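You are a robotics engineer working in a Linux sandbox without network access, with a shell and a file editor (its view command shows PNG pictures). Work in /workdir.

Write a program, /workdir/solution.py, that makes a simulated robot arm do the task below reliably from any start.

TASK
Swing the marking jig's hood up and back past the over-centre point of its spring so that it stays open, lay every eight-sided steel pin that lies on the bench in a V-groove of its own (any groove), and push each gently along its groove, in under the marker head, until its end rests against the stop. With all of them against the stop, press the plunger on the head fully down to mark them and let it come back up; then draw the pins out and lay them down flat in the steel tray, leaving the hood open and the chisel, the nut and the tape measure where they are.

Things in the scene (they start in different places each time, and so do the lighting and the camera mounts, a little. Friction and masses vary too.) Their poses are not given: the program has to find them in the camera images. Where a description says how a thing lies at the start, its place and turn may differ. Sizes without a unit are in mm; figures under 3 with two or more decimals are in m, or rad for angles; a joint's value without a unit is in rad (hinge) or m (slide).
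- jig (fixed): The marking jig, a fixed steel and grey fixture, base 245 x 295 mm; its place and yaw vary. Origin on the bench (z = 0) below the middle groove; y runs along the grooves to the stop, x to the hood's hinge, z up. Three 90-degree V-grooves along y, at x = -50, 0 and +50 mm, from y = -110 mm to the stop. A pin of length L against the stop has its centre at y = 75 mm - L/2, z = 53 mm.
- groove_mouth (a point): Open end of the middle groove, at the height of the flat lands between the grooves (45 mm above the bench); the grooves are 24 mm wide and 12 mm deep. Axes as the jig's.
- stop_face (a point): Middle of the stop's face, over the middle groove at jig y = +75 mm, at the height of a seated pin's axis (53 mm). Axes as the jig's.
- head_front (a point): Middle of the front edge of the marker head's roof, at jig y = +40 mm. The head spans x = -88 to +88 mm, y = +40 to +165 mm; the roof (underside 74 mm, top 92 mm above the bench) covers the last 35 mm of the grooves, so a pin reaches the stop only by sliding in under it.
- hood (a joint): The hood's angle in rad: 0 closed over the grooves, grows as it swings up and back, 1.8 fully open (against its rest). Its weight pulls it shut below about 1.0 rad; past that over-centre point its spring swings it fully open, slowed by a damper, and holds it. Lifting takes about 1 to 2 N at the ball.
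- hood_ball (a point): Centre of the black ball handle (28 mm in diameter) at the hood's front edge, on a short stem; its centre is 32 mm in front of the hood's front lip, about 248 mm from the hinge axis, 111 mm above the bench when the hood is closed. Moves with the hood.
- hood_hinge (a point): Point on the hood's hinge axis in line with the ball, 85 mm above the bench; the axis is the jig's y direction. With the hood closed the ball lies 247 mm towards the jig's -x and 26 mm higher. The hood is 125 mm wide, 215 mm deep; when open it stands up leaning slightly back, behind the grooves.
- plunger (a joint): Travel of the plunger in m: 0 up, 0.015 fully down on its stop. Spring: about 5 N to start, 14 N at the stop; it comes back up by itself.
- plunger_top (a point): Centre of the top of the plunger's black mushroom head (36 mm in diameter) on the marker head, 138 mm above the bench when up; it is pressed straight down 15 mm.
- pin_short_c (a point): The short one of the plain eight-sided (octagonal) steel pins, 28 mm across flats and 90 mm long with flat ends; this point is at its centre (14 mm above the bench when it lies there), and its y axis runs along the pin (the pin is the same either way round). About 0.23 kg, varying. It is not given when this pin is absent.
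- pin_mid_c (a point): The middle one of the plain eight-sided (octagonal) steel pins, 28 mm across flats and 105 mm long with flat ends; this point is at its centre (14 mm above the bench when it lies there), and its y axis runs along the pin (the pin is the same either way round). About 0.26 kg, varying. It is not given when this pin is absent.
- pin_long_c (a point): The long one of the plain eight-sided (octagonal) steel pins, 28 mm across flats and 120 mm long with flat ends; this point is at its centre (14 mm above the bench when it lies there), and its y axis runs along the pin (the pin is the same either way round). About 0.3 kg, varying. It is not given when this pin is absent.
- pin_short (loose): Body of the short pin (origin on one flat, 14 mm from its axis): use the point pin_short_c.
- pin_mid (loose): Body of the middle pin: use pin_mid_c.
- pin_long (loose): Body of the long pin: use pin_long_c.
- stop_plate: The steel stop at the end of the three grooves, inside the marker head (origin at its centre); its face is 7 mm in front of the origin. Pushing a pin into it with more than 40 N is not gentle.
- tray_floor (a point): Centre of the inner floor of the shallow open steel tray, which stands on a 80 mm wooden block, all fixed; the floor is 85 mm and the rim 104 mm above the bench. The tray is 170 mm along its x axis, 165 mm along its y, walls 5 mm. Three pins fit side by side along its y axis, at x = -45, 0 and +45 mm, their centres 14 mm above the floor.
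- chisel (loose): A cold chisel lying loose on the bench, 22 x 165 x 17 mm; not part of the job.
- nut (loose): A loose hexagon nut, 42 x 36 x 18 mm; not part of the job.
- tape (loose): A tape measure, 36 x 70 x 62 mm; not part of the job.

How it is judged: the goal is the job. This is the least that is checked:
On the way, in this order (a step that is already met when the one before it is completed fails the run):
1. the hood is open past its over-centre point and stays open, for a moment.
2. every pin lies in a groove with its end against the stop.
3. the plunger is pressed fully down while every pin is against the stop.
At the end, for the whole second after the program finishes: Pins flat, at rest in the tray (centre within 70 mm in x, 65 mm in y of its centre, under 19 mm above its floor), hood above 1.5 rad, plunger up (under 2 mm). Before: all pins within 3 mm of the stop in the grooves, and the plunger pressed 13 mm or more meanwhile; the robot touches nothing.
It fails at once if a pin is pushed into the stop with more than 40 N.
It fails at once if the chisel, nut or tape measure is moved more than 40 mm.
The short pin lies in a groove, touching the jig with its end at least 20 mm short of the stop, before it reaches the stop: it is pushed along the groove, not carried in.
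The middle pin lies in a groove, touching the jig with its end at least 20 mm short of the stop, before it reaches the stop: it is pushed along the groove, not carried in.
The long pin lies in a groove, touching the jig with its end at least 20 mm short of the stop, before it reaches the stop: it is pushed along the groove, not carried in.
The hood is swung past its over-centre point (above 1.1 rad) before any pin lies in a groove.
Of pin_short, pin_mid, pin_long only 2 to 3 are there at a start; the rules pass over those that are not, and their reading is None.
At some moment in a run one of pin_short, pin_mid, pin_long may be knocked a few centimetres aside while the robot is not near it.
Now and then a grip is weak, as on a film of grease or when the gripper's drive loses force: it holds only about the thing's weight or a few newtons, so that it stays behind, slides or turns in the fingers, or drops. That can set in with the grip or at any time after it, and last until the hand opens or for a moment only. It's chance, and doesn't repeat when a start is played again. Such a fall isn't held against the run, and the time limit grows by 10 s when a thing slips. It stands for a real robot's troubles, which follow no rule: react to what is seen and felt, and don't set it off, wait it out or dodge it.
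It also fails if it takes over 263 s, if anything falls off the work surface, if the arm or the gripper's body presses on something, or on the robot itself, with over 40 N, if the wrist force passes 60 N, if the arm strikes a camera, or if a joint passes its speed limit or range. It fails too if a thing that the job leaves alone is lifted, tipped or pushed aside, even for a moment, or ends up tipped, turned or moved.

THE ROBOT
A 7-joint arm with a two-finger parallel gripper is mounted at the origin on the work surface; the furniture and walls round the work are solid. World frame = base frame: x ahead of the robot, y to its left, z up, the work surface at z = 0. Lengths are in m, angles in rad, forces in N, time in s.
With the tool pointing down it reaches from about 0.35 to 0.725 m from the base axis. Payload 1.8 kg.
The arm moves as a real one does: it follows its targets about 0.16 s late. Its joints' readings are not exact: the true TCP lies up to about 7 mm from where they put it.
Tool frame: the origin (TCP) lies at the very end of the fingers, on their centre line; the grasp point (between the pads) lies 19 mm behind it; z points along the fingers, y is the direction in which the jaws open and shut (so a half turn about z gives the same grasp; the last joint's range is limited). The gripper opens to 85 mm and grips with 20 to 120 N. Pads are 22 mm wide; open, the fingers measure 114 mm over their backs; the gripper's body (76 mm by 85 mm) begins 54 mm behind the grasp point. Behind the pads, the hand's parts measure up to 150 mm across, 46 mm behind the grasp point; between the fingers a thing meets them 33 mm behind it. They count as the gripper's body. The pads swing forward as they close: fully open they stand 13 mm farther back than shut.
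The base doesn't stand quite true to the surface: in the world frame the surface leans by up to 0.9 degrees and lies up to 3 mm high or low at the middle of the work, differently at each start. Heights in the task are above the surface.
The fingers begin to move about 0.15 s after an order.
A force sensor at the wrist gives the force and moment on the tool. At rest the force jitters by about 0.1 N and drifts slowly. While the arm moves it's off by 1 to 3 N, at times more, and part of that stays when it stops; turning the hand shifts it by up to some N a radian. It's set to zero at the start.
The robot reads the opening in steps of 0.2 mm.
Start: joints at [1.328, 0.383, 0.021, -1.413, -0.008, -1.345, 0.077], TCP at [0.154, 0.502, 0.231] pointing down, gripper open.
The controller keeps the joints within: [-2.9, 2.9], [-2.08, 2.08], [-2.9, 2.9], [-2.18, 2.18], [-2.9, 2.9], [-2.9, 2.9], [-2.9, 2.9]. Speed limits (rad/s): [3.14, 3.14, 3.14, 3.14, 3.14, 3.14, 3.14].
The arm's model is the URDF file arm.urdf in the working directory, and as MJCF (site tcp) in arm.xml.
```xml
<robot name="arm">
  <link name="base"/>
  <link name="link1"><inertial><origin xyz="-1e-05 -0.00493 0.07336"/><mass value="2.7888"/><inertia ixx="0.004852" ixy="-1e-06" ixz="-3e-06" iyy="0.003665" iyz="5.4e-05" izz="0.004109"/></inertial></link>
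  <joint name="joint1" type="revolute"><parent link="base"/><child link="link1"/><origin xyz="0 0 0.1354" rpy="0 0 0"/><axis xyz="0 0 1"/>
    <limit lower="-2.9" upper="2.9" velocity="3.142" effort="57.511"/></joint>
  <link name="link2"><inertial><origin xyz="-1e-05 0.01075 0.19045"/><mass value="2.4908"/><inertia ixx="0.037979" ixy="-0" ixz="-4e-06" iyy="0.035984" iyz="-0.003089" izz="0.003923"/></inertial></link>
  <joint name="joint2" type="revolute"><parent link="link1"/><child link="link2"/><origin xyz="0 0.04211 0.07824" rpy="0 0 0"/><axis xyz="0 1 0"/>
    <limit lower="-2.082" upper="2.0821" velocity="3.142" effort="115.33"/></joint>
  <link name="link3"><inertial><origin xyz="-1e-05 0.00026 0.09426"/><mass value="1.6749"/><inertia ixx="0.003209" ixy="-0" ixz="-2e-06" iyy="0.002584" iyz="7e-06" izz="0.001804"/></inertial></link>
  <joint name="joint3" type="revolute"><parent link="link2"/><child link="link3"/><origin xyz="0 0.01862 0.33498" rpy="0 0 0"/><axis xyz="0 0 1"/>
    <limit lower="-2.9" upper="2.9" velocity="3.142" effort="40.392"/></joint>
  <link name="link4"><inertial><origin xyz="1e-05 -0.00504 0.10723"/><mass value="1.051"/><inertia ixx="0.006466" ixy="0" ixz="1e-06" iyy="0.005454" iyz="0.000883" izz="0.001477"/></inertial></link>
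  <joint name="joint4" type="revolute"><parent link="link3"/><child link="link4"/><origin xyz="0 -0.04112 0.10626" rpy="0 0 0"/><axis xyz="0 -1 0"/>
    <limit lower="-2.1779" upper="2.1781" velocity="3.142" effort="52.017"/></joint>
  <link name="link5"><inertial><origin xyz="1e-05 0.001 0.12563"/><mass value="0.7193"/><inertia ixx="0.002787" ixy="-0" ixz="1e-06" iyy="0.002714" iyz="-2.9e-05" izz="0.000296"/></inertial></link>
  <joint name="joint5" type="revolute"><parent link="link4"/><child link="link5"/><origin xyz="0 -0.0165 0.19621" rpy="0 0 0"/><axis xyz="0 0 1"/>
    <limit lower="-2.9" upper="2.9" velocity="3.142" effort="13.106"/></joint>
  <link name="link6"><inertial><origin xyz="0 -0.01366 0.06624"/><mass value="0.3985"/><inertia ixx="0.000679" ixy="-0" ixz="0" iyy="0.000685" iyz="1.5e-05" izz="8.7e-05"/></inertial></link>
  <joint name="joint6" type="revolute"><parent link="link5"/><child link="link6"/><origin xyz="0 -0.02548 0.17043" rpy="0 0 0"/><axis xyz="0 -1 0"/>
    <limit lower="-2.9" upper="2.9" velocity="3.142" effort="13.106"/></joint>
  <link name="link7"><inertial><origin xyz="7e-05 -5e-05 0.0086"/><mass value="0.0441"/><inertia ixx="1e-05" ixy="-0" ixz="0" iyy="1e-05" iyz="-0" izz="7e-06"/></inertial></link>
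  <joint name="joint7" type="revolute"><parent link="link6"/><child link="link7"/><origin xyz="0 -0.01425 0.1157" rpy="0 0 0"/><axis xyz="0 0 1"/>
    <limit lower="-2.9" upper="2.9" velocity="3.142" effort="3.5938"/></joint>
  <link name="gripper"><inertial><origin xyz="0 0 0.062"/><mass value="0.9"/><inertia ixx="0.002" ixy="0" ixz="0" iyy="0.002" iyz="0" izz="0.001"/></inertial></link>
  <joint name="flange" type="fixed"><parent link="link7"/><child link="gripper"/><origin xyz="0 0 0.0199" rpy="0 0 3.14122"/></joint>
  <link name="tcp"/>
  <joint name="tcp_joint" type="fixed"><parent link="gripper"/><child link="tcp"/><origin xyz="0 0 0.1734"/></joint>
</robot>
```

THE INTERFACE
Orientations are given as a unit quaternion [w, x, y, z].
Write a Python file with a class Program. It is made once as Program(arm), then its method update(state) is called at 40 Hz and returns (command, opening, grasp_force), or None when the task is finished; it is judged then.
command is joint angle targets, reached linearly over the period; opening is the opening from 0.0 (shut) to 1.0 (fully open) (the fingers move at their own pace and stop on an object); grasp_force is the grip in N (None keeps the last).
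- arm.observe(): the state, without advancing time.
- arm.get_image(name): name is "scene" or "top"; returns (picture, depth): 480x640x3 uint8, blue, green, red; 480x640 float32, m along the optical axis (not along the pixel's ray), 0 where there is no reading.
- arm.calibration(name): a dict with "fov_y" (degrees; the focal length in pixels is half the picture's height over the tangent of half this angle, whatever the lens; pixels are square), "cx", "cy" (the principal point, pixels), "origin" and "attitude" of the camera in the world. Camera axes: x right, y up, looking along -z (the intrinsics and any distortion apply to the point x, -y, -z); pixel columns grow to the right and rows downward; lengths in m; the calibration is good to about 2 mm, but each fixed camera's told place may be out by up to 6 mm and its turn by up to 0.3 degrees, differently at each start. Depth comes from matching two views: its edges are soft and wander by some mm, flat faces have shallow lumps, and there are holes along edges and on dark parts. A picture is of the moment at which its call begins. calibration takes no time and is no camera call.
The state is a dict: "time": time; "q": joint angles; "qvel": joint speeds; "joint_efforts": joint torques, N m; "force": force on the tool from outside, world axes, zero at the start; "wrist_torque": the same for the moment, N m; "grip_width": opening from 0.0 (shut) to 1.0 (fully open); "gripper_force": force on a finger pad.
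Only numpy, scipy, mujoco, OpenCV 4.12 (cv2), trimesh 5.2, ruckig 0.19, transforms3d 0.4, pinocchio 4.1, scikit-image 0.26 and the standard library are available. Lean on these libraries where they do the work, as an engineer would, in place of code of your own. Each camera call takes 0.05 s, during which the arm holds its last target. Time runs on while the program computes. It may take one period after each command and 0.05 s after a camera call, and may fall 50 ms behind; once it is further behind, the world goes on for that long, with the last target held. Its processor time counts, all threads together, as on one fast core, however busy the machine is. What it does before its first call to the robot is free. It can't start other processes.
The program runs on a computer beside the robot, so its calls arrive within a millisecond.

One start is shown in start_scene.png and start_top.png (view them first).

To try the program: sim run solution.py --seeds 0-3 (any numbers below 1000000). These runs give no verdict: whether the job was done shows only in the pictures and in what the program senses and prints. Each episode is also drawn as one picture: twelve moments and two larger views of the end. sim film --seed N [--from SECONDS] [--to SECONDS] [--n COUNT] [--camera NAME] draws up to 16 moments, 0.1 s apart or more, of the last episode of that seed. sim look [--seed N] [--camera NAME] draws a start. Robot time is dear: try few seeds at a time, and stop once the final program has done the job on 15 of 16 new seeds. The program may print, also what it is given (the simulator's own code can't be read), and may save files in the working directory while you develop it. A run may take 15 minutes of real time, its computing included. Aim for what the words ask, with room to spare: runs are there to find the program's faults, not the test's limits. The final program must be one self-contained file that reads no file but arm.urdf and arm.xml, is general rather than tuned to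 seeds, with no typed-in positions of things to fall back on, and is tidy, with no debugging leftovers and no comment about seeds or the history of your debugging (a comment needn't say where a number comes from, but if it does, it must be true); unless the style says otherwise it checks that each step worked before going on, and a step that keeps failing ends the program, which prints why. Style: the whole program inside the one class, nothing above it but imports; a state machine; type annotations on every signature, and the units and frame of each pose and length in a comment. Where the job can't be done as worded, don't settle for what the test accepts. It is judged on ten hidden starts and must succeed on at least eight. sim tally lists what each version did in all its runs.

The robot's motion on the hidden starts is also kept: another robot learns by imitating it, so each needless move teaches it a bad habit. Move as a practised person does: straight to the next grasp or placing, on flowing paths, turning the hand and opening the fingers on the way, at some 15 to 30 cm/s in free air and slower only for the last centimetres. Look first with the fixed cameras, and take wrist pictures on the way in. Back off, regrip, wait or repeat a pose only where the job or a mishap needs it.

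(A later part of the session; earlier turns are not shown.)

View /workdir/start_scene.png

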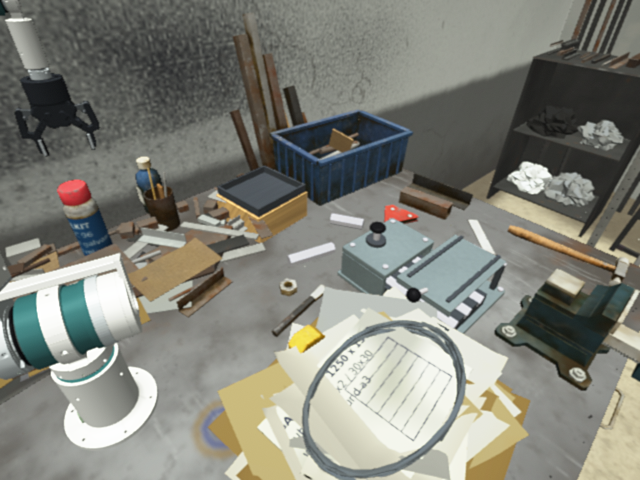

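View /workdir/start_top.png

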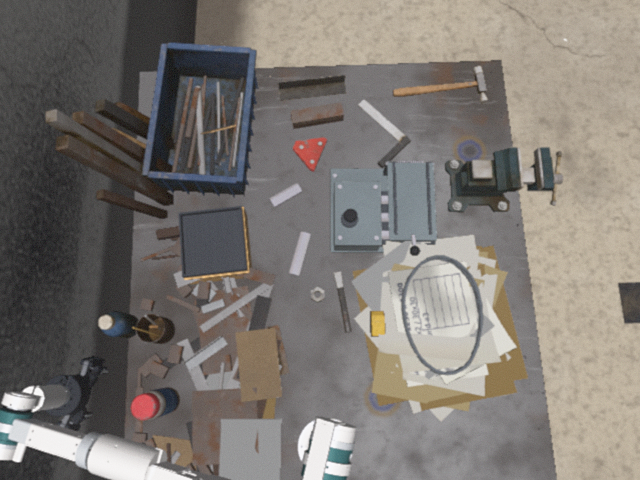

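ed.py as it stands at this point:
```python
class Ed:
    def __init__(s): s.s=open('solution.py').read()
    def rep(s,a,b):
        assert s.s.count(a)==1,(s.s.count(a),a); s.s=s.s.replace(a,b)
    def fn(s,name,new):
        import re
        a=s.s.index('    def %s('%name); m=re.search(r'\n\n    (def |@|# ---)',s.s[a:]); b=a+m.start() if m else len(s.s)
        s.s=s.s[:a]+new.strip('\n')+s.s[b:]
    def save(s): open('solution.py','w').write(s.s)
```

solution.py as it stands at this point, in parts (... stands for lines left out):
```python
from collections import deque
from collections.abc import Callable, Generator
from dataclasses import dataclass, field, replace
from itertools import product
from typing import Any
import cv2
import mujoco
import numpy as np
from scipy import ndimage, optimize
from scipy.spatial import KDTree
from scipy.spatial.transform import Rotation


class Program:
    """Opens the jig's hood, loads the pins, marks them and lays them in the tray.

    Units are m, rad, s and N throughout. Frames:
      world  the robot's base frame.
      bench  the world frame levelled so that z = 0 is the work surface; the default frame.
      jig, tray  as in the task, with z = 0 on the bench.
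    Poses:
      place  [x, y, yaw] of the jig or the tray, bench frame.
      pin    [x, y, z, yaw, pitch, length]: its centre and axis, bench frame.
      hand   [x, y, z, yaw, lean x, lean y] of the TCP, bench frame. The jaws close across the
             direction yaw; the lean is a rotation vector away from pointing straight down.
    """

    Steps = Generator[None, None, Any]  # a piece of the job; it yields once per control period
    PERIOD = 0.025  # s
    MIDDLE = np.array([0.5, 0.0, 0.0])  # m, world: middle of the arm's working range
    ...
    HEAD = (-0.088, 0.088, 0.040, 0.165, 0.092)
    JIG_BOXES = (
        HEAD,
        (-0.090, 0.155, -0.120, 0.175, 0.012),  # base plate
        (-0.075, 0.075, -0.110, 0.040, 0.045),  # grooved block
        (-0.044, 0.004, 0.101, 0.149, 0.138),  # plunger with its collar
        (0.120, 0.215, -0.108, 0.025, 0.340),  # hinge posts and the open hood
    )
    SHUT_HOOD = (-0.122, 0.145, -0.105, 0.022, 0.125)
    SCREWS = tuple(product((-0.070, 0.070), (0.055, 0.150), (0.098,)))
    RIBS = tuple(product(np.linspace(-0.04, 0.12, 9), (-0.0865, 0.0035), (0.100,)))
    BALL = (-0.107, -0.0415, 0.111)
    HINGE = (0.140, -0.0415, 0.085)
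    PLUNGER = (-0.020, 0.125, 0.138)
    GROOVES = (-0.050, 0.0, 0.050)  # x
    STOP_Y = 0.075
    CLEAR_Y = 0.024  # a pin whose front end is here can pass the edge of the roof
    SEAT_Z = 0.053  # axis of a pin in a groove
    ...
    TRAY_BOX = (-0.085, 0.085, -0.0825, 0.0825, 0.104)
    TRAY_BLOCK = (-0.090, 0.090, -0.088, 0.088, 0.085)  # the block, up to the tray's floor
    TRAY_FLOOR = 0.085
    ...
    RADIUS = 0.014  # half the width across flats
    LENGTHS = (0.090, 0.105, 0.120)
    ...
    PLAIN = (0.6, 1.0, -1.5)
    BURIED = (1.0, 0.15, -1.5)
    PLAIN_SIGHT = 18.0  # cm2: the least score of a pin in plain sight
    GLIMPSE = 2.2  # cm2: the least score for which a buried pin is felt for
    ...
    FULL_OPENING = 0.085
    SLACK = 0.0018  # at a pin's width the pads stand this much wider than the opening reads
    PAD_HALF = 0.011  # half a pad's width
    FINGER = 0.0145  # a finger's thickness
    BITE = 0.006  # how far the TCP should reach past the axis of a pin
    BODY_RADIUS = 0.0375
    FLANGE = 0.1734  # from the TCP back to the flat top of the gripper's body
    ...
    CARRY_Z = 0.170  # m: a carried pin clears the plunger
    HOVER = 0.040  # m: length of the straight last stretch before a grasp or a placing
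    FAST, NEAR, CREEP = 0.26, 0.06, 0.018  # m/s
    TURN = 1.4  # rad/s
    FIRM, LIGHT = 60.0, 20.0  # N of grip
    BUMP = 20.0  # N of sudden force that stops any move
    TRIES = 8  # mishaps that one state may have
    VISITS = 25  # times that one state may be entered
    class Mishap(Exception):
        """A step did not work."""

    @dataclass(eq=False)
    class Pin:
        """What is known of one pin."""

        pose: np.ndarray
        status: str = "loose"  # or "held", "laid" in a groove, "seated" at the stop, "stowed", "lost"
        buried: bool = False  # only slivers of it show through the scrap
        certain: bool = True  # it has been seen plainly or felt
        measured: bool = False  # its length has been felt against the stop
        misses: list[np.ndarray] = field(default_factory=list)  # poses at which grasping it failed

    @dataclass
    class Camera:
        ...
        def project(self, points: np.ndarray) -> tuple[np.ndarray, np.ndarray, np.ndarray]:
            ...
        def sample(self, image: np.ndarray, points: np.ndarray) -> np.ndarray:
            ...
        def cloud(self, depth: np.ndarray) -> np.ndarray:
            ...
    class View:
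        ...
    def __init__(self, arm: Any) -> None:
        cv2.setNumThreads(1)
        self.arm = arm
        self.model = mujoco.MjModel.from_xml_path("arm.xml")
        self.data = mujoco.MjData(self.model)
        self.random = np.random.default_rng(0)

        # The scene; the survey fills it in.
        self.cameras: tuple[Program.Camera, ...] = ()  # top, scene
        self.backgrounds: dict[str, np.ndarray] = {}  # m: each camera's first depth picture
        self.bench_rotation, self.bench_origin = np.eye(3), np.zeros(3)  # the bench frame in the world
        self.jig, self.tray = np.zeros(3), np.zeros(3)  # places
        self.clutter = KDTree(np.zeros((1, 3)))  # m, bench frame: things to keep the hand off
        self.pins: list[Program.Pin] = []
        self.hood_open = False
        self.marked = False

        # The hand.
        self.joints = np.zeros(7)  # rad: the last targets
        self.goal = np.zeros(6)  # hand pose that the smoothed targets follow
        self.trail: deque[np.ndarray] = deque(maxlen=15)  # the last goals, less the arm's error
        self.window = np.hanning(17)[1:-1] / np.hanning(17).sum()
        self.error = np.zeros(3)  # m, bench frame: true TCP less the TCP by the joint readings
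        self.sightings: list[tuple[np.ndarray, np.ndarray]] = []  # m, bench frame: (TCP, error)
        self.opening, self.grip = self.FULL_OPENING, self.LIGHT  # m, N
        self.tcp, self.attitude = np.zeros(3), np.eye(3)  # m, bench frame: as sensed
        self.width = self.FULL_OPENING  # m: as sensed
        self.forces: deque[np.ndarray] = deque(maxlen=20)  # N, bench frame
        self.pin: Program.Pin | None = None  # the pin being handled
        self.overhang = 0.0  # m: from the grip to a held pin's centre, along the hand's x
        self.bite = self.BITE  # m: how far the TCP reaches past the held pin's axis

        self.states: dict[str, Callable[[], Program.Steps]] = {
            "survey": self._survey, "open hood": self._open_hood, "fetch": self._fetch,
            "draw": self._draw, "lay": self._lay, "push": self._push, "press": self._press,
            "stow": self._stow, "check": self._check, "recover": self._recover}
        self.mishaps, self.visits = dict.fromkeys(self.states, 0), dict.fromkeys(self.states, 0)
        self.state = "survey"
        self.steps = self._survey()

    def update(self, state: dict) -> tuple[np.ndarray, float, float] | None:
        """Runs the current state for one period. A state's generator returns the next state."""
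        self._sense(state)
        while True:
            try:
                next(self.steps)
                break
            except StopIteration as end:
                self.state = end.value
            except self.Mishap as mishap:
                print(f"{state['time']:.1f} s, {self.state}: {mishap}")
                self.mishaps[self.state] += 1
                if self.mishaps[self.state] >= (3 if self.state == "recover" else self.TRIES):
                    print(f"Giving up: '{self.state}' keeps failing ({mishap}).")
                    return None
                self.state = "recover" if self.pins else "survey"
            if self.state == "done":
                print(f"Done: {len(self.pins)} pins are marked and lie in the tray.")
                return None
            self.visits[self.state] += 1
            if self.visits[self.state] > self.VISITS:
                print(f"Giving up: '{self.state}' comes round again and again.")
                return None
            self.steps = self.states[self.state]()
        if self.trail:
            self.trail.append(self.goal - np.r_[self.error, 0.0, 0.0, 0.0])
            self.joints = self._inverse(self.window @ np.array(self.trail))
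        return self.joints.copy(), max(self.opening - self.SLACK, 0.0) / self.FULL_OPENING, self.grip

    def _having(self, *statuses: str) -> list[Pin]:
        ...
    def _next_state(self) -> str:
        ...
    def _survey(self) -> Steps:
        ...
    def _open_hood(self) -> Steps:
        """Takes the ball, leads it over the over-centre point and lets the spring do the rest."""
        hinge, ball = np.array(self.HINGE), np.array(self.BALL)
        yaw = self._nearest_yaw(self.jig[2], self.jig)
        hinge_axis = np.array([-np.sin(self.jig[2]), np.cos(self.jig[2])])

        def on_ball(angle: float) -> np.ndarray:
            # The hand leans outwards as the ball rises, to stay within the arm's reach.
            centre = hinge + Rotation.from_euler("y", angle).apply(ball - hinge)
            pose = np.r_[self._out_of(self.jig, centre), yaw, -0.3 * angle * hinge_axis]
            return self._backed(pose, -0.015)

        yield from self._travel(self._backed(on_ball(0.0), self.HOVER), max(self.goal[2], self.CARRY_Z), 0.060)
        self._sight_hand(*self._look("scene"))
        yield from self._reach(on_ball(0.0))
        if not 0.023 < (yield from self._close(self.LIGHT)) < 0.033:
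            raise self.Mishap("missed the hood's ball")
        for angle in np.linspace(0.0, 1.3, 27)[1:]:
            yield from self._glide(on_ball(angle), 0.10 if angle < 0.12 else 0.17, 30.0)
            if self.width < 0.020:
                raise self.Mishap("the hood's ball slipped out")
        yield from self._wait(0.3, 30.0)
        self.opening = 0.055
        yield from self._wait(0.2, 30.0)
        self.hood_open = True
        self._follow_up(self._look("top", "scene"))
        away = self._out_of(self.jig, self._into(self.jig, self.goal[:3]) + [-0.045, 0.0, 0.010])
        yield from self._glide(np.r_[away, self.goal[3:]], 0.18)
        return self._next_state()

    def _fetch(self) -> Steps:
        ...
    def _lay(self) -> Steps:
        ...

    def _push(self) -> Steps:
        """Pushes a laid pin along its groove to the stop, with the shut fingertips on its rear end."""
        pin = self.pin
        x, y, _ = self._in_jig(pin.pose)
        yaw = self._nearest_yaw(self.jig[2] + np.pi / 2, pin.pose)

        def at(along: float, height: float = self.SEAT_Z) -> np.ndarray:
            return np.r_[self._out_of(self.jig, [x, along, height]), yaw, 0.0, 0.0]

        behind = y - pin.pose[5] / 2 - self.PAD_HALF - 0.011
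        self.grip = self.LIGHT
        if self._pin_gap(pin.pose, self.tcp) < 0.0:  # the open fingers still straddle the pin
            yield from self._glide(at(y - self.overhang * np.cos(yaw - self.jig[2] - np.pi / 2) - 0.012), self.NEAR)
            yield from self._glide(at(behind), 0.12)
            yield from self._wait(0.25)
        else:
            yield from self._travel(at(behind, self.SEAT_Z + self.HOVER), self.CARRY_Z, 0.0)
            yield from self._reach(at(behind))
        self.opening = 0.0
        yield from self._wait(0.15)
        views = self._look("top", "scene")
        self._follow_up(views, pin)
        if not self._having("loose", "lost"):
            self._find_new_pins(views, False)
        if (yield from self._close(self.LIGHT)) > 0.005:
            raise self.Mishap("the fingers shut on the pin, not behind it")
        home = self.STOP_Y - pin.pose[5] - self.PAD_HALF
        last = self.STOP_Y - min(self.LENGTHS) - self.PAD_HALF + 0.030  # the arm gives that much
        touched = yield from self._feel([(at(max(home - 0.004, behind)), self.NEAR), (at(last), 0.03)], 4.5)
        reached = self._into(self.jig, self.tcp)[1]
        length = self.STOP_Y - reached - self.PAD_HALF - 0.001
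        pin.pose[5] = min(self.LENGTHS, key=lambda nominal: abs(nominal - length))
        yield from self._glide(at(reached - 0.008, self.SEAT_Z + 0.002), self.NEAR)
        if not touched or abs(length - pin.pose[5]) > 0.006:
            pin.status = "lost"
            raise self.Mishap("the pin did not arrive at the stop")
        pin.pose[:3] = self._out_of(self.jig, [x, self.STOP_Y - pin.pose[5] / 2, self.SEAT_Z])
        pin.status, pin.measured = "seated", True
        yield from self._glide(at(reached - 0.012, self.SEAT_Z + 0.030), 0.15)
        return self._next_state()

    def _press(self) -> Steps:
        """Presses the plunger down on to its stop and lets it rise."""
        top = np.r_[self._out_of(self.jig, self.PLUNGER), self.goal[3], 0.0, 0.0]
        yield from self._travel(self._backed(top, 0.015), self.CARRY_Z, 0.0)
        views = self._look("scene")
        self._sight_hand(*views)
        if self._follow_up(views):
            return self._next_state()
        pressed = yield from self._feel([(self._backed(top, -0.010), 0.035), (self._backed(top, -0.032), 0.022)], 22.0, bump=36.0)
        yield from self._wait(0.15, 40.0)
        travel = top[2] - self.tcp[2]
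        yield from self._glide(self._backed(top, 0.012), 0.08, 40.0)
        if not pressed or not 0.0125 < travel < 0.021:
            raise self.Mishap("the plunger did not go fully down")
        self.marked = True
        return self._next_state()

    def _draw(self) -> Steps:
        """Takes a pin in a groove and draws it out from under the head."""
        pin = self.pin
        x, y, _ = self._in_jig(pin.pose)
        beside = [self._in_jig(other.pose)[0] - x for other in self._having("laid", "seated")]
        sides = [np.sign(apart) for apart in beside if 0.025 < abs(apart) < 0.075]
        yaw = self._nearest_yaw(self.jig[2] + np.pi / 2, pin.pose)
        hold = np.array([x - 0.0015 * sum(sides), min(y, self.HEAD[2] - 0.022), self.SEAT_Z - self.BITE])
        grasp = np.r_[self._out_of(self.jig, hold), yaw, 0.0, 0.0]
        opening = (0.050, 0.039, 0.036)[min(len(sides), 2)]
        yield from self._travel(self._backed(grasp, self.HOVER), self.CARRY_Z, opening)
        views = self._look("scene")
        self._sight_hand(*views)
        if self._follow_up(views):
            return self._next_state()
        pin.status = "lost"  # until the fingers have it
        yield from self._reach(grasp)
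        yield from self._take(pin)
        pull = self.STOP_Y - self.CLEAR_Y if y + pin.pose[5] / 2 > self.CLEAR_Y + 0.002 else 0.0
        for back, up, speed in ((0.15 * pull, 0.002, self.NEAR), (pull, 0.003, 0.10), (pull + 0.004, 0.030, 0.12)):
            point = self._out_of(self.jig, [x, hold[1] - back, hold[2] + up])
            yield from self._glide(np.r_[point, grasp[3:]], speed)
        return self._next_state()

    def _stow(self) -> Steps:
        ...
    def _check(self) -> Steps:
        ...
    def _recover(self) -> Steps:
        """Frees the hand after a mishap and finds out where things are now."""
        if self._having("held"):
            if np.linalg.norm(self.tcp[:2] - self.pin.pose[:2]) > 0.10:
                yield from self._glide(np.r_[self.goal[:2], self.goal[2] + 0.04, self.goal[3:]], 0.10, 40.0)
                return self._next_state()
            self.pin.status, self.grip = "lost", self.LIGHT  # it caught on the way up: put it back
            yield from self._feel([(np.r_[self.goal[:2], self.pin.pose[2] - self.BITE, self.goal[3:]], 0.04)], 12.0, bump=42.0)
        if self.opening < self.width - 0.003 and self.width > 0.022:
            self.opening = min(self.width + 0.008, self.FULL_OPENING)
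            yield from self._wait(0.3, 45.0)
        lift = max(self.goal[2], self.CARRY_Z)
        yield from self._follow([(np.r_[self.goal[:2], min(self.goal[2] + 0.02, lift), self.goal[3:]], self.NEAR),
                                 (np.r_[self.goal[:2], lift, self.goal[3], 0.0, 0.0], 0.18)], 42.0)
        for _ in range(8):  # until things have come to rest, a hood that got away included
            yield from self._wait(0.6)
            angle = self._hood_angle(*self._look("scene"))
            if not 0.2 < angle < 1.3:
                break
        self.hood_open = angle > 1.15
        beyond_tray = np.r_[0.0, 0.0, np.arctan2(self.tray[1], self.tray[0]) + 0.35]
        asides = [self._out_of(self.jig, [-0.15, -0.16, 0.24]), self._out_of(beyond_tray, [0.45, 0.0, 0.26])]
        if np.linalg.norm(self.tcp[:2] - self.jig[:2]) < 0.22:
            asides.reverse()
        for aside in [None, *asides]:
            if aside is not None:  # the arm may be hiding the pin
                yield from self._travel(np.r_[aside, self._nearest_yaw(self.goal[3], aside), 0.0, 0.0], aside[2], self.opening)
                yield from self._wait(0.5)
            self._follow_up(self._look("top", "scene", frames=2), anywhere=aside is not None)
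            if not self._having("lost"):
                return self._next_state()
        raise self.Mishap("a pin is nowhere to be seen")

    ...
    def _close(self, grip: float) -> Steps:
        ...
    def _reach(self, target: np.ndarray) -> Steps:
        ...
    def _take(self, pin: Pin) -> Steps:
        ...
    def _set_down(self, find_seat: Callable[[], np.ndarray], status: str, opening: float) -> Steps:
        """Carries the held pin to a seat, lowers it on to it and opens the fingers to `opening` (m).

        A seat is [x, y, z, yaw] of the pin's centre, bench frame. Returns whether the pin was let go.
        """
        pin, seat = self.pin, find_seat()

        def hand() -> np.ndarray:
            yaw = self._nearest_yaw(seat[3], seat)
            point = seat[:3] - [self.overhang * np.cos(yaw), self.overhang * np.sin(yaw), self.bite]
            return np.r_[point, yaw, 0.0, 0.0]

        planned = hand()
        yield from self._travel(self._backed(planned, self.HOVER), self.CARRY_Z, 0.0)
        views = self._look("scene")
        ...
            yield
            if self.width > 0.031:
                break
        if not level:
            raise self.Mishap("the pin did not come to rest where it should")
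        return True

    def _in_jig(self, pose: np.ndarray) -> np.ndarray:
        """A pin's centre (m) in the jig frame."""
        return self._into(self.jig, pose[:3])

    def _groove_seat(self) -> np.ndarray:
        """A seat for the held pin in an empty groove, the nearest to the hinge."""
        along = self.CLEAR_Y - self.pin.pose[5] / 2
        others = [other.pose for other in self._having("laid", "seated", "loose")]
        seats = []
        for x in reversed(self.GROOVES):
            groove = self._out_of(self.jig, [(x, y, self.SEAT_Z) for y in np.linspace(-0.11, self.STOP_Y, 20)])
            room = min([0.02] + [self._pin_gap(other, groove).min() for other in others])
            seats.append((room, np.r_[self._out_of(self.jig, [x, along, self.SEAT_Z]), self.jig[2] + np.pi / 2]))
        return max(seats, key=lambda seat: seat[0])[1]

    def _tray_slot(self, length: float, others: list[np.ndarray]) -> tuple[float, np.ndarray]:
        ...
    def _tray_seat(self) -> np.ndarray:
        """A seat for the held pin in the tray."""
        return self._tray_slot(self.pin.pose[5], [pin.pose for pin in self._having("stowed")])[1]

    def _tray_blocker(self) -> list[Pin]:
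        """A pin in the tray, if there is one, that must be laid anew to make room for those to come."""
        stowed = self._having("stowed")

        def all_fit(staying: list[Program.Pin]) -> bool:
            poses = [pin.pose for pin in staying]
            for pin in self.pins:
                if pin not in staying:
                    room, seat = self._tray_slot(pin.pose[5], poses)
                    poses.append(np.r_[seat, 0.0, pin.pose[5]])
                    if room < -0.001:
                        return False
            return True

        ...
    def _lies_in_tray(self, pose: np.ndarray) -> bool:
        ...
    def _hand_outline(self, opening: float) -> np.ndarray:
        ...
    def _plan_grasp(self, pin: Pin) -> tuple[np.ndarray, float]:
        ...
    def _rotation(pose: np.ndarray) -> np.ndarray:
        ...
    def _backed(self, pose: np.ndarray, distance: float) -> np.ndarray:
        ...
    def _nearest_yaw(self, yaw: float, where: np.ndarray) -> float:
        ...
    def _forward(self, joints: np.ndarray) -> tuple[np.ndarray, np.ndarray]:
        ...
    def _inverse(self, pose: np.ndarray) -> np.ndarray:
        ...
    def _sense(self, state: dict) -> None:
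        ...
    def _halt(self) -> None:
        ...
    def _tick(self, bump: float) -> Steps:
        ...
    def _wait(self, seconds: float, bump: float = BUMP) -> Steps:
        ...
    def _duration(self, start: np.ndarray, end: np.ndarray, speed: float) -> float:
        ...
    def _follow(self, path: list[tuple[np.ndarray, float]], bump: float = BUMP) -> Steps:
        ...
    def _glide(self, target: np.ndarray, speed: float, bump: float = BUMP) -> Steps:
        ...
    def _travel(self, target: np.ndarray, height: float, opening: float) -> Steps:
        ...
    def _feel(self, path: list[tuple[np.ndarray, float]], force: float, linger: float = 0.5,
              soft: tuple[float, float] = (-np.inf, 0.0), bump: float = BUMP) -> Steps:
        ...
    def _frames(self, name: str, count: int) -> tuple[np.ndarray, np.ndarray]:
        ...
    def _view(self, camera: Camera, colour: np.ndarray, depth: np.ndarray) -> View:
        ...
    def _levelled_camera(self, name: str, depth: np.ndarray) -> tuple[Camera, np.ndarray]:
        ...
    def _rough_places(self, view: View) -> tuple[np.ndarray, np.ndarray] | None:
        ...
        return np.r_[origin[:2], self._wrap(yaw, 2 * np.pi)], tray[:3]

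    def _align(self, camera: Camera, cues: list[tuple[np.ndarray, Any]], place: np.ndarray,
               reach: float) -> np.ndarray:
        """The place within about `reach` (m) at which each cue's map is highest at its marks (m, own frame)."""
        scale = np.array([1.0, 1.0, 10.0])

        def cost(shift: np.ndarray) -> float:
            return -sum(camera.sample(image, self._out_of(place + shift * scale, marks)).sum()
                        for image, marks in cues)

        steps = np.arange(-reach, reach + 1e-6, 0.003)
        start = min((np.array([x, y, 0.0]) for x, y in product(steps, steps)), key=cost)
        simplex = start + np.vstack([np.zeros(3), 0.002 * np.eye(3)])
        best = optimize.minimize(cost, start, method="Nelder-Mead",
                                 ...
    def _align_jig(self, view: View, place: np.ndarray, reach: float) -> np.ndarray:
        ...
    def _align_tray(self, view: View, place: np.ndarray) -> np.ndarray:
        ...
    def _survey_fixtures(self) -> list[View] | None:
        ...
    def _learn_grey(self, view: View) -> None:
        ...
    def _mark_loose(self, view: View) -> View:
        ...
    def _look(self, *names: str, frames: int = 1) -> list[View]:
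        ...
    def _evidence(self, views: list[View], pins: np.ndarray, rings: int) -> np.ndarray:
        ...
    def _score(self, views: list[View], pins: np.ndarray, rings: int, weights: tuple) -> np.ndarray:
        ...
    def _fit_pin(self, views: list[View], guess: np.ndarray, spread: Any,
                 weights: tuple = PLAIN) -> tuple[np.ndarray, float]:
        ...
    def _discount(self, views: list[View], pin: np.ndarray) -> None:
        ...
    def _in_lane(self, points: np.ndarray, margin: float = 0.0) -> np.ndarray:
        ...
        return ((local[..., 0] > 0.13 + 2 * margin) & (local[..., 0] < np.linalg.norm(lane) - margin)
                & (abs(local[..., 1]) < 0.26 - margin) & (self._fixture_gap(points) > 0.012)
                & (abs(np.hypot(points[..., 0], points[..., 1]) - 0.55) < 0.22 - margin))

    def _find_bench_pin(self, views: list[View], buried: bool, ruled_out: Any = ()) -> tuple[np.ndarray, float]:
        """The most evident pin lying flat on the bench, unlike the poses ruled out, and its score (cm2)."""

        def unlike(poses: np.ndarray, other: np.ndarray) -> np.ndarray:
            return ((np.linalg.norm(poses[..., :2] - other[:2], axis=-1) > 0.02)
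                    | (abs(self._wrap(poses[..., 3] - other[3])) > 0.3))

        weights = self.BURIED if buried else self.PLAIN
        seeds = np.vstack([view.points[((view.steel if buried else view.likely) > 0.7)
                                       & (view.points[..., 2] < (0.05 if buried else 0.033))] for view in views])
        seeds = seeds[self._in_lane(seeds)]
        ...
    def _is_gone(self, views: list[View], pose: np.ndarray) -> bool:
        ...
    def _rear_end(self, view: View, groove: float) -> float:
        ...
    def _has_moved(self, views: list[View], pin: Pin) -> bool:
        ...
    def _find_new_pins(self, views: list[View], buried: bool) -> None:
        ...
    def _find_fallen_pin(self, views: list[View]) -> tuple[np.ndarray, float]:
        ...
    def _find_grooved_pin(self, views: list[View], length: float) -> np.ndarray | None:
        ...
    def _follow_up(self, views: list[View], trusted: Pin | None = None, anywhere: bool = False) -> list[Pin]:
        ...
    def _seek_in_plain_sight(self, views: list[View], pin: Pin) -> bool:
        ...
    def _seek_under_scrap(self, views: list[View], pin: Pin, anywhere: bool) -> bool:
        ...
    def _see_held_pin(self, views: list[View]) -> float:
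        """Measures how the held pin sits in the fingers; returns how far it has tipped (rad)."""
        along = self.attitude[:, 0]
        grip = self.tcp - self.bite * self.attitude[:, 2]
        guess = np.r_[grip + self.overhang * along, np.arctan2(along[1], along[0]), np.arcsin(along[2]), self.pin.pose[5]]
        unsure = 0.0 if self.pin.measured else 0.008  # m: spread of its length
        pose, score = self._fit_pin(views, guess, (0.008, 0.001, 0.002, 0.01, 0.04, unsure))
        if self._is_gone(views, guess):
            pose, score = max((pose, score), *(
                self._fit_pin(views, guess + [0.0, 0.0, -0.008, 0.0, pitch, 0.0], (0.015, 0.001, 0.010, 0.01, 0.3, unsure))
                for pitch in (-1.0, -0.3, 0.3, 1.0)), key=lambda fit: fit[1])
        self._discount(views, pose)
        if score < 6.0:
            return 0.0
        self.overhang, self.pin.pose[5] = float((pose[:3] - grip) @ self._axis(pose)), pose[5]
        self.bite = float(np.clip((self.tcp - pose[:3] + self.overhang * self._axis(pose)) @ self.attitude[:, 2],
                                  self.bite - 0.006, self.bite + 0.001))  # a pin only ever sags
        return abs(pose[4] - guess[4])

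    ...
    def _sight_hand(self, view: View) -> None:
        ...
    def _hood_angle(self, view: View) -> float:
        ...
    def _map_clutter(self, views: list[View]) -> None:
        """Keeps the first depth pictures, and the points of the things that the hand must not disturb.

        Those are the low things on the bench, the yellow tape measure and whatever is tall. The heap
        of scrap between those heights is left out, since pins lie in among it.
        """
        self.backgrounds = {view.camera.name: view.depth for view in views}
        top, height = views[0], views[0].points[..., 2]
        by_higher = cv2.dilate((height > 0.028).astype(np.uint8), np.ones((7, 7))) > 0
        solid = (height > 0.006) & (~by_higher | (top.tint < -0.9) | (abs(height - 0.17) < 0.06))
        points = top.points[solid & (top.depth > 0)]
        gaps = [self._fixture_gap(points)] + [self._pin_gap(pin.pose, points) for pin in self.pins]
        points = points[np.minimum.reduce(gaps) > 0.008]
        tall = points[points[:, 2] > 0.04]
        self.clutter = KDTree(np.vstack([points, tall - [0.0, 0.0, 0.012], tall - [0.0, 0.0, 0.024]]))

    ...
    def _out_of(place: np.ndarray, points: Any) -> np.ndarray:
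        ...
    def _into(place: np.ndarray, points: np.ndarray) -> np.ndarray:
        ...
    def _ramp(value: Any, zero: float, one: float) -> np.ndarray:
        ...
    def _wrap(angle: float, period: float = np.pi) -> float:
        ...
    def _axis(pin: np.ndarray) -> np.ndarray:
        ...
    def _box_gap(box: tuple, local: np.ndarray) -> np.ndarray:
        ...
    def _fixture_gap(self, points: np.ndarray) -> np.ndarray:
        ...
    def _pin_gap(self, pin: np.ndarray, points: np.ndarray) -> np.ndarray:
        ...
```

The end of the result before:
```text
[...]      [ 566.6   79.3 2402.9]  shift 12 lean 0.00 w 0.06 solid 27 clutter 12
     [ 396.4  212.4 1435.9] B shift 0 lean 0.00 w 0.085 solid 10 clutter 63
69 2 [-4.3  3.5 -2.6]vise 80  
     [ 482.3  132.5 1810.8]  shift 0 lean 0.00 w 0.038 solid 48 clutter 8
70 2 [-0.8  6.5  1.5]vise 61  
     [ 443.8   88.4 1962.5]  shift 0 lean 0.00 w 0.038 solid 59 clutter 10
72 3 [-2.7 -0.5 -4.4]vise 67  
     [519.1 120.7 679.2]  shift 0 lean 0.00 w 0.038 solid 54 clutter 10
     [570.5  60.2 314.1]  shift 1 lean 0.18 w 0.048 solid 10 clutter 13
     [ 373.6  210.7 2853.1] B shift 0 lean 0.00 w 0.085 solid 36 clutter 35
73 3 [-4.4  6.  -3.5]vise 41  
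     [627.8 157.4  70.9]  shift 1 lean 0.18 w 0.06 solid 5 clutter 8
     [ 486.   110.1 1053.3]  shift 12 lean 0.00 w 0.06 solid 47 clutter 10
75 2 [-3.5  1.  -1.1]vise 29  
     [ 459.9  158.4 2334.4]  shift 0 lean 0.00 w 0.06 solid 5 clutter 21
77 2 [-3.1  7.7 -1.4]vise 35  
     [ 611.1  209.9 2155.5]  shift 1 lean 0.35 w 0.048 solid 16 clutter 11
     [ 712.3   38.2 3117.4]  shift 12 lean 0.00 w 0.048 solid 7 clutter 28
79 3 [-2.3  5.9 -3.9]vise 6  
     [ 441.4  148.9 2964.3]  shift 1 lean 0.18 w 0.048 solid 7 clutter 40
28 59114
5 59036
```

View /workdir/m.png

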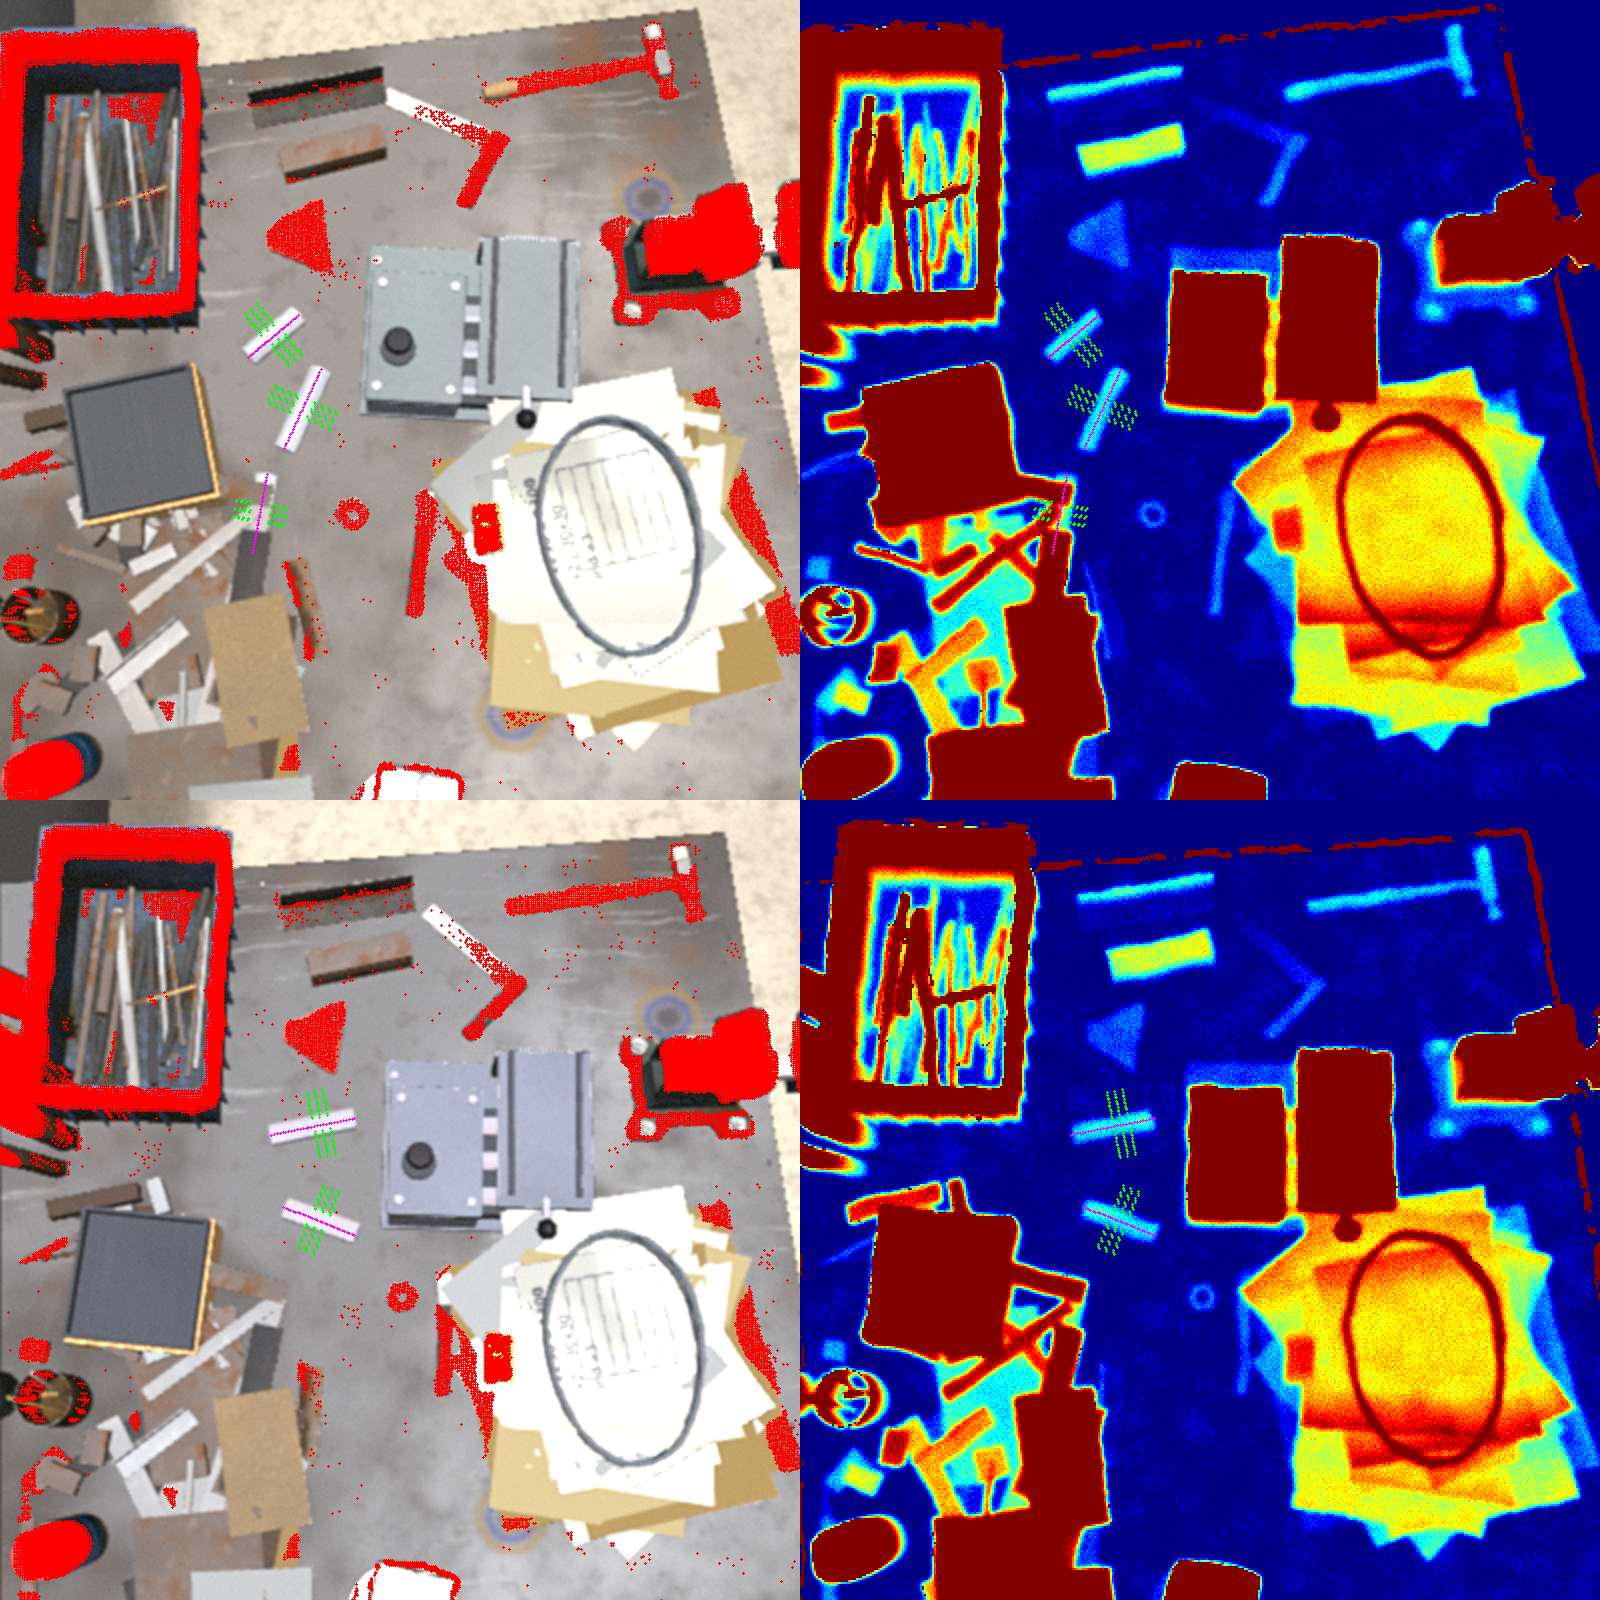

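```bash
cd /workdir && export OMP_NUM_THREADS=1
python - <<'EOF'
from ed import Ed
e=Ed(); e.rep("solid = (height > 0.006) &","solid = (height > 0.007) &"); e.rep("top, height = views[0], views[0].points[..., 2]","top, height = views[0], cv2.medianBlur(views[0].points[..., 2].copy(), 3)"); e.save()
EOF
for a in 0 20 40 60; do python off2.py $a $((a+20)) > ob$a.log & done; wait
cat ob0.log ob20.log ob40.log ob60.log| sed 's/ t [0-9 ]*//' > B; diff <(sed 's/clutter.*//' A) <(sed 's/clutter.*//' B); awk 'length>120' solution.py
```

```text
1a2
>      [ 655.   125.  2079.5]  shift 12 lean 0.00 w 0.06 solid 49 
10a12,13
> 10 2 [-2.3  4.9 -3.1]vise 43  
>      [ 680.4  121.7 1413.3]  shift 0 lean 0.00 w 0.06 solid 60 
17a21,26
> 15 2 [-3.6  3.3 -2.2]vise 49  
>      [436.4  42.4 663.9]  shift 12 lean 0.00 w 0.06 solid 15 
> 16 3 [-3.5  4.3 -6. ]vise 31  
>      [ 607.9  109.2 1064.3]  shift 12 lean 0.00 w 0.06 solid 31 
> 17 3 [-7.1  6.4 -4.8]vise 19  
>      [592.   55.7 465.6]  shift 12 lean 0.00 w 0.06 solid 24 
20a30,31
> 20 3 [-4.8 -2.  -4.5]vise 42  
>      [ 526.6   72.7 1455.3]  shift 12 lean 0.00 w 0.06 solid 63 
23a35
>      [554.6  86.8 560. ]  shift 12 lean 0.00 w 0.06 solid 28 
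34a47,48
> 33 3 [-1.3  4.9 -1.5]vise 37  
>      [ 434.1  126.8 2860.2]  shift 0 lean 0.00 w 0.06 solid 11 
36a51
>      [ 688.9   89.6 1048.2]  shift 12 lean 0.00 w 0.06 solid 50 
39,41c54,55
< 46 3 [-1.8  0.6 -5.8]vise 20  
<      [ 661.9   94.1 2345.8]  shift 12 lean 0.00 w 0.06 solid 46 
<      [ 623.2   38.5 2567.2]  shift 0 lean 0.00 w 0.038 solid 15 
---
> 47 2 [-3.4  0.7 -4.9]vise 43  
>      [ 629.5   97.7 1357.4]  shift 12 lean 0.00 w 0.06 solid 66 
50a65
>      [463.7 142.2 180.1]  shift 12 lean 0.00 w 0.06 solid 15 
52c67
<      [ 663.2  100.1 1224. ]  shift 0 lean 0.00 w 0.048 solid 44 
---
>      [ 663.2  100.1 1224. ]  shift 0 lean 0.00 w 0.038 solid 44 
65a81,82
> 74 3 [-5.2  0.  -8.4]vise 44  
>      [ 662.1   96.3 2077.7]  shift 12 lean 0.00 w 0.06 solid 53 
69c86
<      [ 611.1  209.9 2155.5]  shift 1 lean 0.18 w 0.038 solid 28 
---
>      [ 611.1  209.9 2155.5]  shift 1 lean 0.35 w 0.048 solid 16 
        pressed = yield from self._feel([(self._backed(top, -0.010), 0.035), (self._backed(top, -0.032), 0.022)], 22.0, bump=36.0)
            yield from self._follow([(self._backed(self.goal, 0.012), self.NEAR), (self._backed(self.goal, 0.036), 0.14)])
            yield from self._feel([(np.r_[self.goal[:2], self.pin.pose[2] - self.BITE, self.goal[3:]], 0.04)], 12.0, bump=42.0)
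                yield from self._travel(np.r_[aside, self._nearest_yaw(self.goal[3], aside), 0.0, 0.0], aside[2], self.opening)
            room = min([0.001, self._fixture_gap(points).min()] + [self._pin_gap(o, points).min() + 0.001 for o in others])
        return abs(x) < 0.069 and abs(y) < 0.064 and abs(z - self.TRAY_FLOOR - self.RADIUS) < 0.005 and abs(pose[4]) < 0.10
        for roll, shift, opening in product((0.0, -0.18, 0.18, -0.35, 0.35), (0.0, -0.012, 0.012, -0.024, 0.024), openings):
        corners = [self.goal, *(np.r_[pose[:2], max(pose[2], height), pose[3:]] for pose in (self.goal, target)), target]
        view.steel = view.loose * self._ramp(view.tint - view.camera.grey, 0.02, 0.05) * self._ramp(view.tint, 0.30, 0.22)
        guess = np.r_[grip + self.overhang * along, np.arctan2(along[1], along[0]), np.arcsin(along[2]), self.pin.pose[5]]
                self._fit_pin(views, guess + [0.0, 0.0, -0.008, 0.0, pitch, 0.0], (0.015, 0.001, 0.010, 0.01, 0.3, unsure))
```

```bash
cd /workdir && export OMP_NUM_THREADS=1
sed -i 's/solid = (height > 0.007) &/solid = (height > 0.008) \&/' solution.py
for a in 0 20 40 60; do python off2.py $a $((a+20)) > ob$a.log & done; wait
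cat ob0.log ob20.log ob40.log ob60.log| sed 's/ t [0-9 ]*//' > B; diff <(sed 's/clutter.*//' A) <(sed 's/clutter.*//' B)
cat > fx.py <<'EOF'
from ed import Ed
e=Ed()
e.rep('''        pressed = yield from self._feel([(self._backed(top, -0.010), 0.035), (self._backed(top, -0.032), 0.022)], 22.0, bump=36.0)
''','''        stroke = [(self._backed(top, -0.010), 0.035), (self._backed(top, -0.032), 0.022)]
        pressed = yield from self._feel(stroke, 22.0, bump=36.0)
''')
e.rep('''            yield from self._follow([(self._backed(self.goal, 0.012), self.NEAR), (self._backed(self.goal, 0.036), 0.14)])
''','''            yield from self._follow([(self._backed(self.goal, 0.012), self.NEAR),
                                     (self._backed(self.goal, 0.036), 0.14)])
''')
e.rep('''            yield from self._feel([(np.r_[self.goal[:2], self.pin.pose[2] - self.BITE, self.goal[3:]], 0.04)], 12.0, bump=42.0)
''','''            down = np.r_[self.goal[:2], self.pin.pose[2] - self.BITE, self.goal[3:]]
            yield from self._feel([(down, 0.04)], 12.0, bump=42.0)
''')
e.rep('''                yield from self._travel(np.r_[aside, self._nearest_yaw(self.goal[3], aside), 0.0, 0.0], aside[2], self.opening)
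''','''                pose = np.r_[aside, self._nearest_yaw(self.goal[3], aside), 0.0, 0.0]
                yield from self._travel(pose, aside[2], self.opening)
''')
e.rep('''            room = min([0.001, self._fixture_gap(points).min()] + [self._pin_gap(o, points).min() + 0.001 for o in others])
''','''            room = min([0.001, self._fixture_gap(points).min()]
                       + [self._pin_gap(other, points).min() + 0.001 for other in others])
''')
e.rep('''        return abs(x) < 0.069 and abs(y) < 0.064 and abs(z - self.TRAY_FLOOR - self.RADIUS) < 0.005 and abs(pose[4]) < 0.10
''','''        flat = abs(z - self.TRAY_FLOOR - self.RADIUS) < 0.005 and abs(pose[4]) < 0.10
        return flat and abs(x) < 0.069 and abs(y) < 0.064
''')
e.rep('''        for roll, shift, opening in product((0.0, -0.18, 0.18, -0.35, 0.35), (0.0, -0.012, 0.012, -0.024, 0.024), openings):
''','''        rolls, shifts = (0.0, -0.18, 0.18, -0.35, 0.35), (0.0, -0.012, 0.012, -0.024, 0.024)  # rad about, m along it
        for roll, shift, opening in product(rolls, shifts, openings):
''')
e.rep('''        corners = [self.goal, *(np.r_[pose[:2], max(pose[2], height), pose[3:]] for pose in (self.goal, target)), target]
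''','''        raised = [np.r_[pose[:2], max(pose[2], height), pose[3:]] for pose in (self.goal, target)]
        corners = [self.goal, *raised, target]
''')
e.rep('''        view.steel = view.loose * self._ramp(view.tint - view.camera.grey, 0.02, 0.05) * self._ramp(view.tint, 0.30, 0.22)
''','''        bluish = self._ramp(view.tint - view.camera.grey, 0.02, 0.05) * self._ramp(view.tint, 0.30, 0.22)
        view.steel = view.loose * bluish
''')
e.rep('''        guess = np.r_[grip + self.overhang * along, np.arctan2(along[1], along[0]), np.arcsin(along[2]), self.pin.pose[5]]
''','''        yaw, pitch = np.arctan2(along[1], along[0]), np.arcsin(along[2])
        guess = np.r_[grip + self.overhang * along, yaw, pitch, self.pin.pose[5]]
''')
e.rep('''            pose, score = max((pose, score), *(
                self._fit_pin(views, guess + [0.0, 0.0, -0.008, 0.0, pitch, 0.0], (0.015, 0.001, 0.010, 0.01, 0.3, unsure))
                for pitch in (-1.0, -0.3, 0.3, 1.0)), key=lambda fit: fit[1])
''','''            sagged = [guess + [0.0, 0.0, -0.008, 0.0, tip, 0.0] for tip in (-1.0, -0.3, 0.3, 1.0)]
            fits = [self._fit_pin(views, start, (0.015, 0.001, 0.010, 0.01, 0.3, unsure)) for start in sagged]
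            pose, score = max((pose, score), *fits, key=lambda fit: fit[1])
''')
e.rep("return abs(pose[4] - guess[4])","return abs(pose[4] - pitch)")
e.rep('''        self.pin: Program.Pin | None = None  # the pin being handled''','''        self.pin: Program.Pin | None = None  # the pin being handled''')
# units in the remaining places
e.rep('''        pose: np.ndarray
        status''','''        pose: np.ndarray  # pin pose, bench frame
        status''')
e.rep('''    Units are m, rad, s and N throughout. Frames:''','''    The program is a state machine: each state is a generator that yields once per control period and
    returns the next state's name, or raises Mishap, which leads to the state "recover".

    Units are m, rad, s and N throughout, unless a comment says otherwise. Frames:''')
e.rep('''      jig, tray  as in the task, with z = 0 on the bench.
''','''      jig, tray  as in the task, with z = 0 on the bench.
      tool   as in the task: origin at the TCP, z along the fingers, y across the jaws.
''')
e.rep('''"""Runs the current state for one period. A state's generator returns the next state."""''','''"""Runs the current state for one period; returns (joint targets in rad, opening 0..1, grip in N)."""''')
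e.rep('''        hinge, ball = np.array(self.HINGE), np.array(self.BALL)
''','''        hinge, ball = np.array(self.HINGE), np.array(self.BALL)  # m, jig frame
''')
e.rep('''            # The hand leans outwards as the ball rises, to stay within the arm's reach.
''','''            """The hand pose at a hood angle (rad); it leans as the ball rises, to stay within reach."""
''')
e.rep('''        def at(along: float, height: float = self.SEAT_Z) -> np.ndarray:
''','''        def at(along: float, height: float = self.SEAT_Z) -> np.ndarray:
            """The hand pose over the pin's groove at y = `along`, z = `height` (m, jig frame)."""
''')
e.rep('''        behind = y - pin.pose[5] / 2 - self.PAD_HALF - 0.011
''','''        behind = y - pin.pose[5] / 2 - self.PAD_HALF - 0.011  # m, jig y: where the fingers shut
''')
e.rep('''        home = self.STOP_Y - pin.pose[5] - self.PAD_HALF
        last = self.STOP_Y - min(self.LENGTHS) - self.PAD_HALF + 0.030  # the arm gives that much
''','''        home = self.STOP_Y - pin.pose[5] - self.PAD_HALF  # m, jig y: the TCP once the pin is at the stop
        last = self.STOP_Y - min(self.LENGTHS) - self.PAD_HALF + 0.030  # m, jig y: farther, as the arm gives
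''')
e.rep('''        reached = self._into(self.jig, self.tcp)[1]
''','''        reached = self._into(self.jig, self.tcp)[1]  # m, jig y
''')
e.rep('''        top = np.r_[self._out_of(self.jig, self.PLUNGER), self.goal[3], 0.0, 0.0]
''','''        top = np.r_[self._out_of(self.jig, self.PLUNGER), self.goal[3], 0.0, 0.0]  # hand pose
''')
e.rep('''        travel = top[2] - self.tcp[2]
''','''        travel = top[2] - self.tcp[2]  # m
''')
e.rep('''        hold = np.array([x - 0.0015 * sum(sides), min(y, self.HEAD[2] - 0.022), self.SEAT_Z - self.BITE])
''','''        # The grip (m, jig frame) is behind the roof's edge, and a little away from a neighbour.
        hold = np.array([x - 0.0015 * sum(sides), min(y, self.HEAD[2] - 0.022), self.SEAT_Z - self.BITE])
''')
e.rep('''        opening = (0.050, 0.039, 0.036)[min(len(sides), 2)]
''','''        opening = (0.050, 0.039, 0.036)[min(len(sides), 2)]  # m: less between neighbours
''')
e.rep('''> self.CLEAR_Y + 0.002 else 0.0
''','''> self.CLEAR_Y + 0.002 else 0.0  # m
''')
e.rep('''        beyond_tray = np.r_[0.0, 0.0, np.arctan2(self.tray[1], self.tray[0]) + 0.35]
''','''        # Two points (m, bench frame) from which the arm hides different parts of the bench.
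        beyond_tray = np.r_[0.0, 0.0, np.arctan2(self.tray[1], self.tray[0]) + 0.35]
''')
e.rep('''        def hand() -> np.ndarray:
''','''        def hand() -> np.ndarray:
            """The hand pose that puts the held pin on the seat."""
''')
e.rep('''        along = self.CLEAR_Y - self.pin.pose[5] / 2
''','''        along = self.CLEAR_Y - self.pin.pose[5] / 2  # m, jig y of its centre
''')
e.rep('''        def all_fit(staying: list[Program.Pin]) -> bool:
''','''        def all_fit(staying: list[Program.Pin]) -> bool:
            """Whether the other pins find room beside those that stay."""
''')
e.rep('''        def unlike(poses: np.ndarray, other: np.ndarray) -> np.ndarray:
''','''        def unlike(poses: np.ndarray, other: np.ndarray) -> np.ndarray:
            """Which pin poses differ clearly from another."""
''')
e.rep('''        def cost(shift: np.ndarray) -> float:
''','''        def cost(shift: np.ndarray) -> float:
            """The misfit of the place shifted by [x (m), y (m), yaw (10 rad)]."""
''')
e.save()
EOF
python fx.py; awk 'length>120' solution.py; python -m pyflakes solution.py 2>&1 | head; python -c "
import ast;t=ast.parse(open('solution.py').read())
for n in ast.walk(t):
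    if isinstance(n,ast.FunctionDef):
        if n.returns is None or any(a.annotation is None and a.arg!='self' for a in n.args.args): print(n.name)
import re;s=open('solution.py').read()
for c in re.findall(r'^    ([A-Z_]+) =',s,re.M)+re.findall(r'def (_\w+)',s):
    if len(re.findall(r'\b'+c+r'\b',s))<2: print('unused',c)"
```

```text
1a2
>      [ 655.   125.  2079.5]  shift 12 lean 0.00 w 0.06 solid 49 
17a19,20
> 15 2 [-3.6  3.3 -2.2]vise 49  
>      [436.4  42.4 663.9]  shift 12 lean 0.00 w 0.06 solid 15 
20a24,25
> 20 3 [-4.8 -2.  -4.5]vise 42  
>      [ 526.6   72.7 1455.3]  shift 12 lean 0.00 w 0.06 solid 63 
34a40,41
> 33 3 [-1.3  4.9 -1.5]vise 37  
>      [ 434.1  126.8 2860.2]  shift 0 lean 0.00 w 0.06 solid 11 
39,41c46,47
< 46 3 [-1.8  0.6 -5.8]vise 20  
<      [ 661.9   94.1 2345.8]  shift 12 lean 0.00 w 0.06 solid 46 
<      [ 623.2   38.5 2567.2]  shift 0 lean 0.00 w 0.038 solid 15 
---
> 43 3 [-4.  -0.3 -4.3]vise 61  
>      [ 657.9  128.5 2496.8]  shift 12 lean 0.00 w 0.06 solid 43 
50a57
>      [463.7 142.2 180.1]  shift 12 lean 0.00 w 0.06 solid 15 
52c59
<      [ 663.2  100.1 1224. ]  shift 0 lean 0.00 w 0.048 solid 44 
---
>      [ 663.2  100.1 1224. ]  shift 0 lean 0.00 w 0.038 solid 44 
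65a73,74
> 74 3 [-5.2  0.  -8.4]vise 44  
>      [ 662.1   96.3 2077.7]  shift 12 lean 0.00 w 0.06 solid 53 
unused __init__
```

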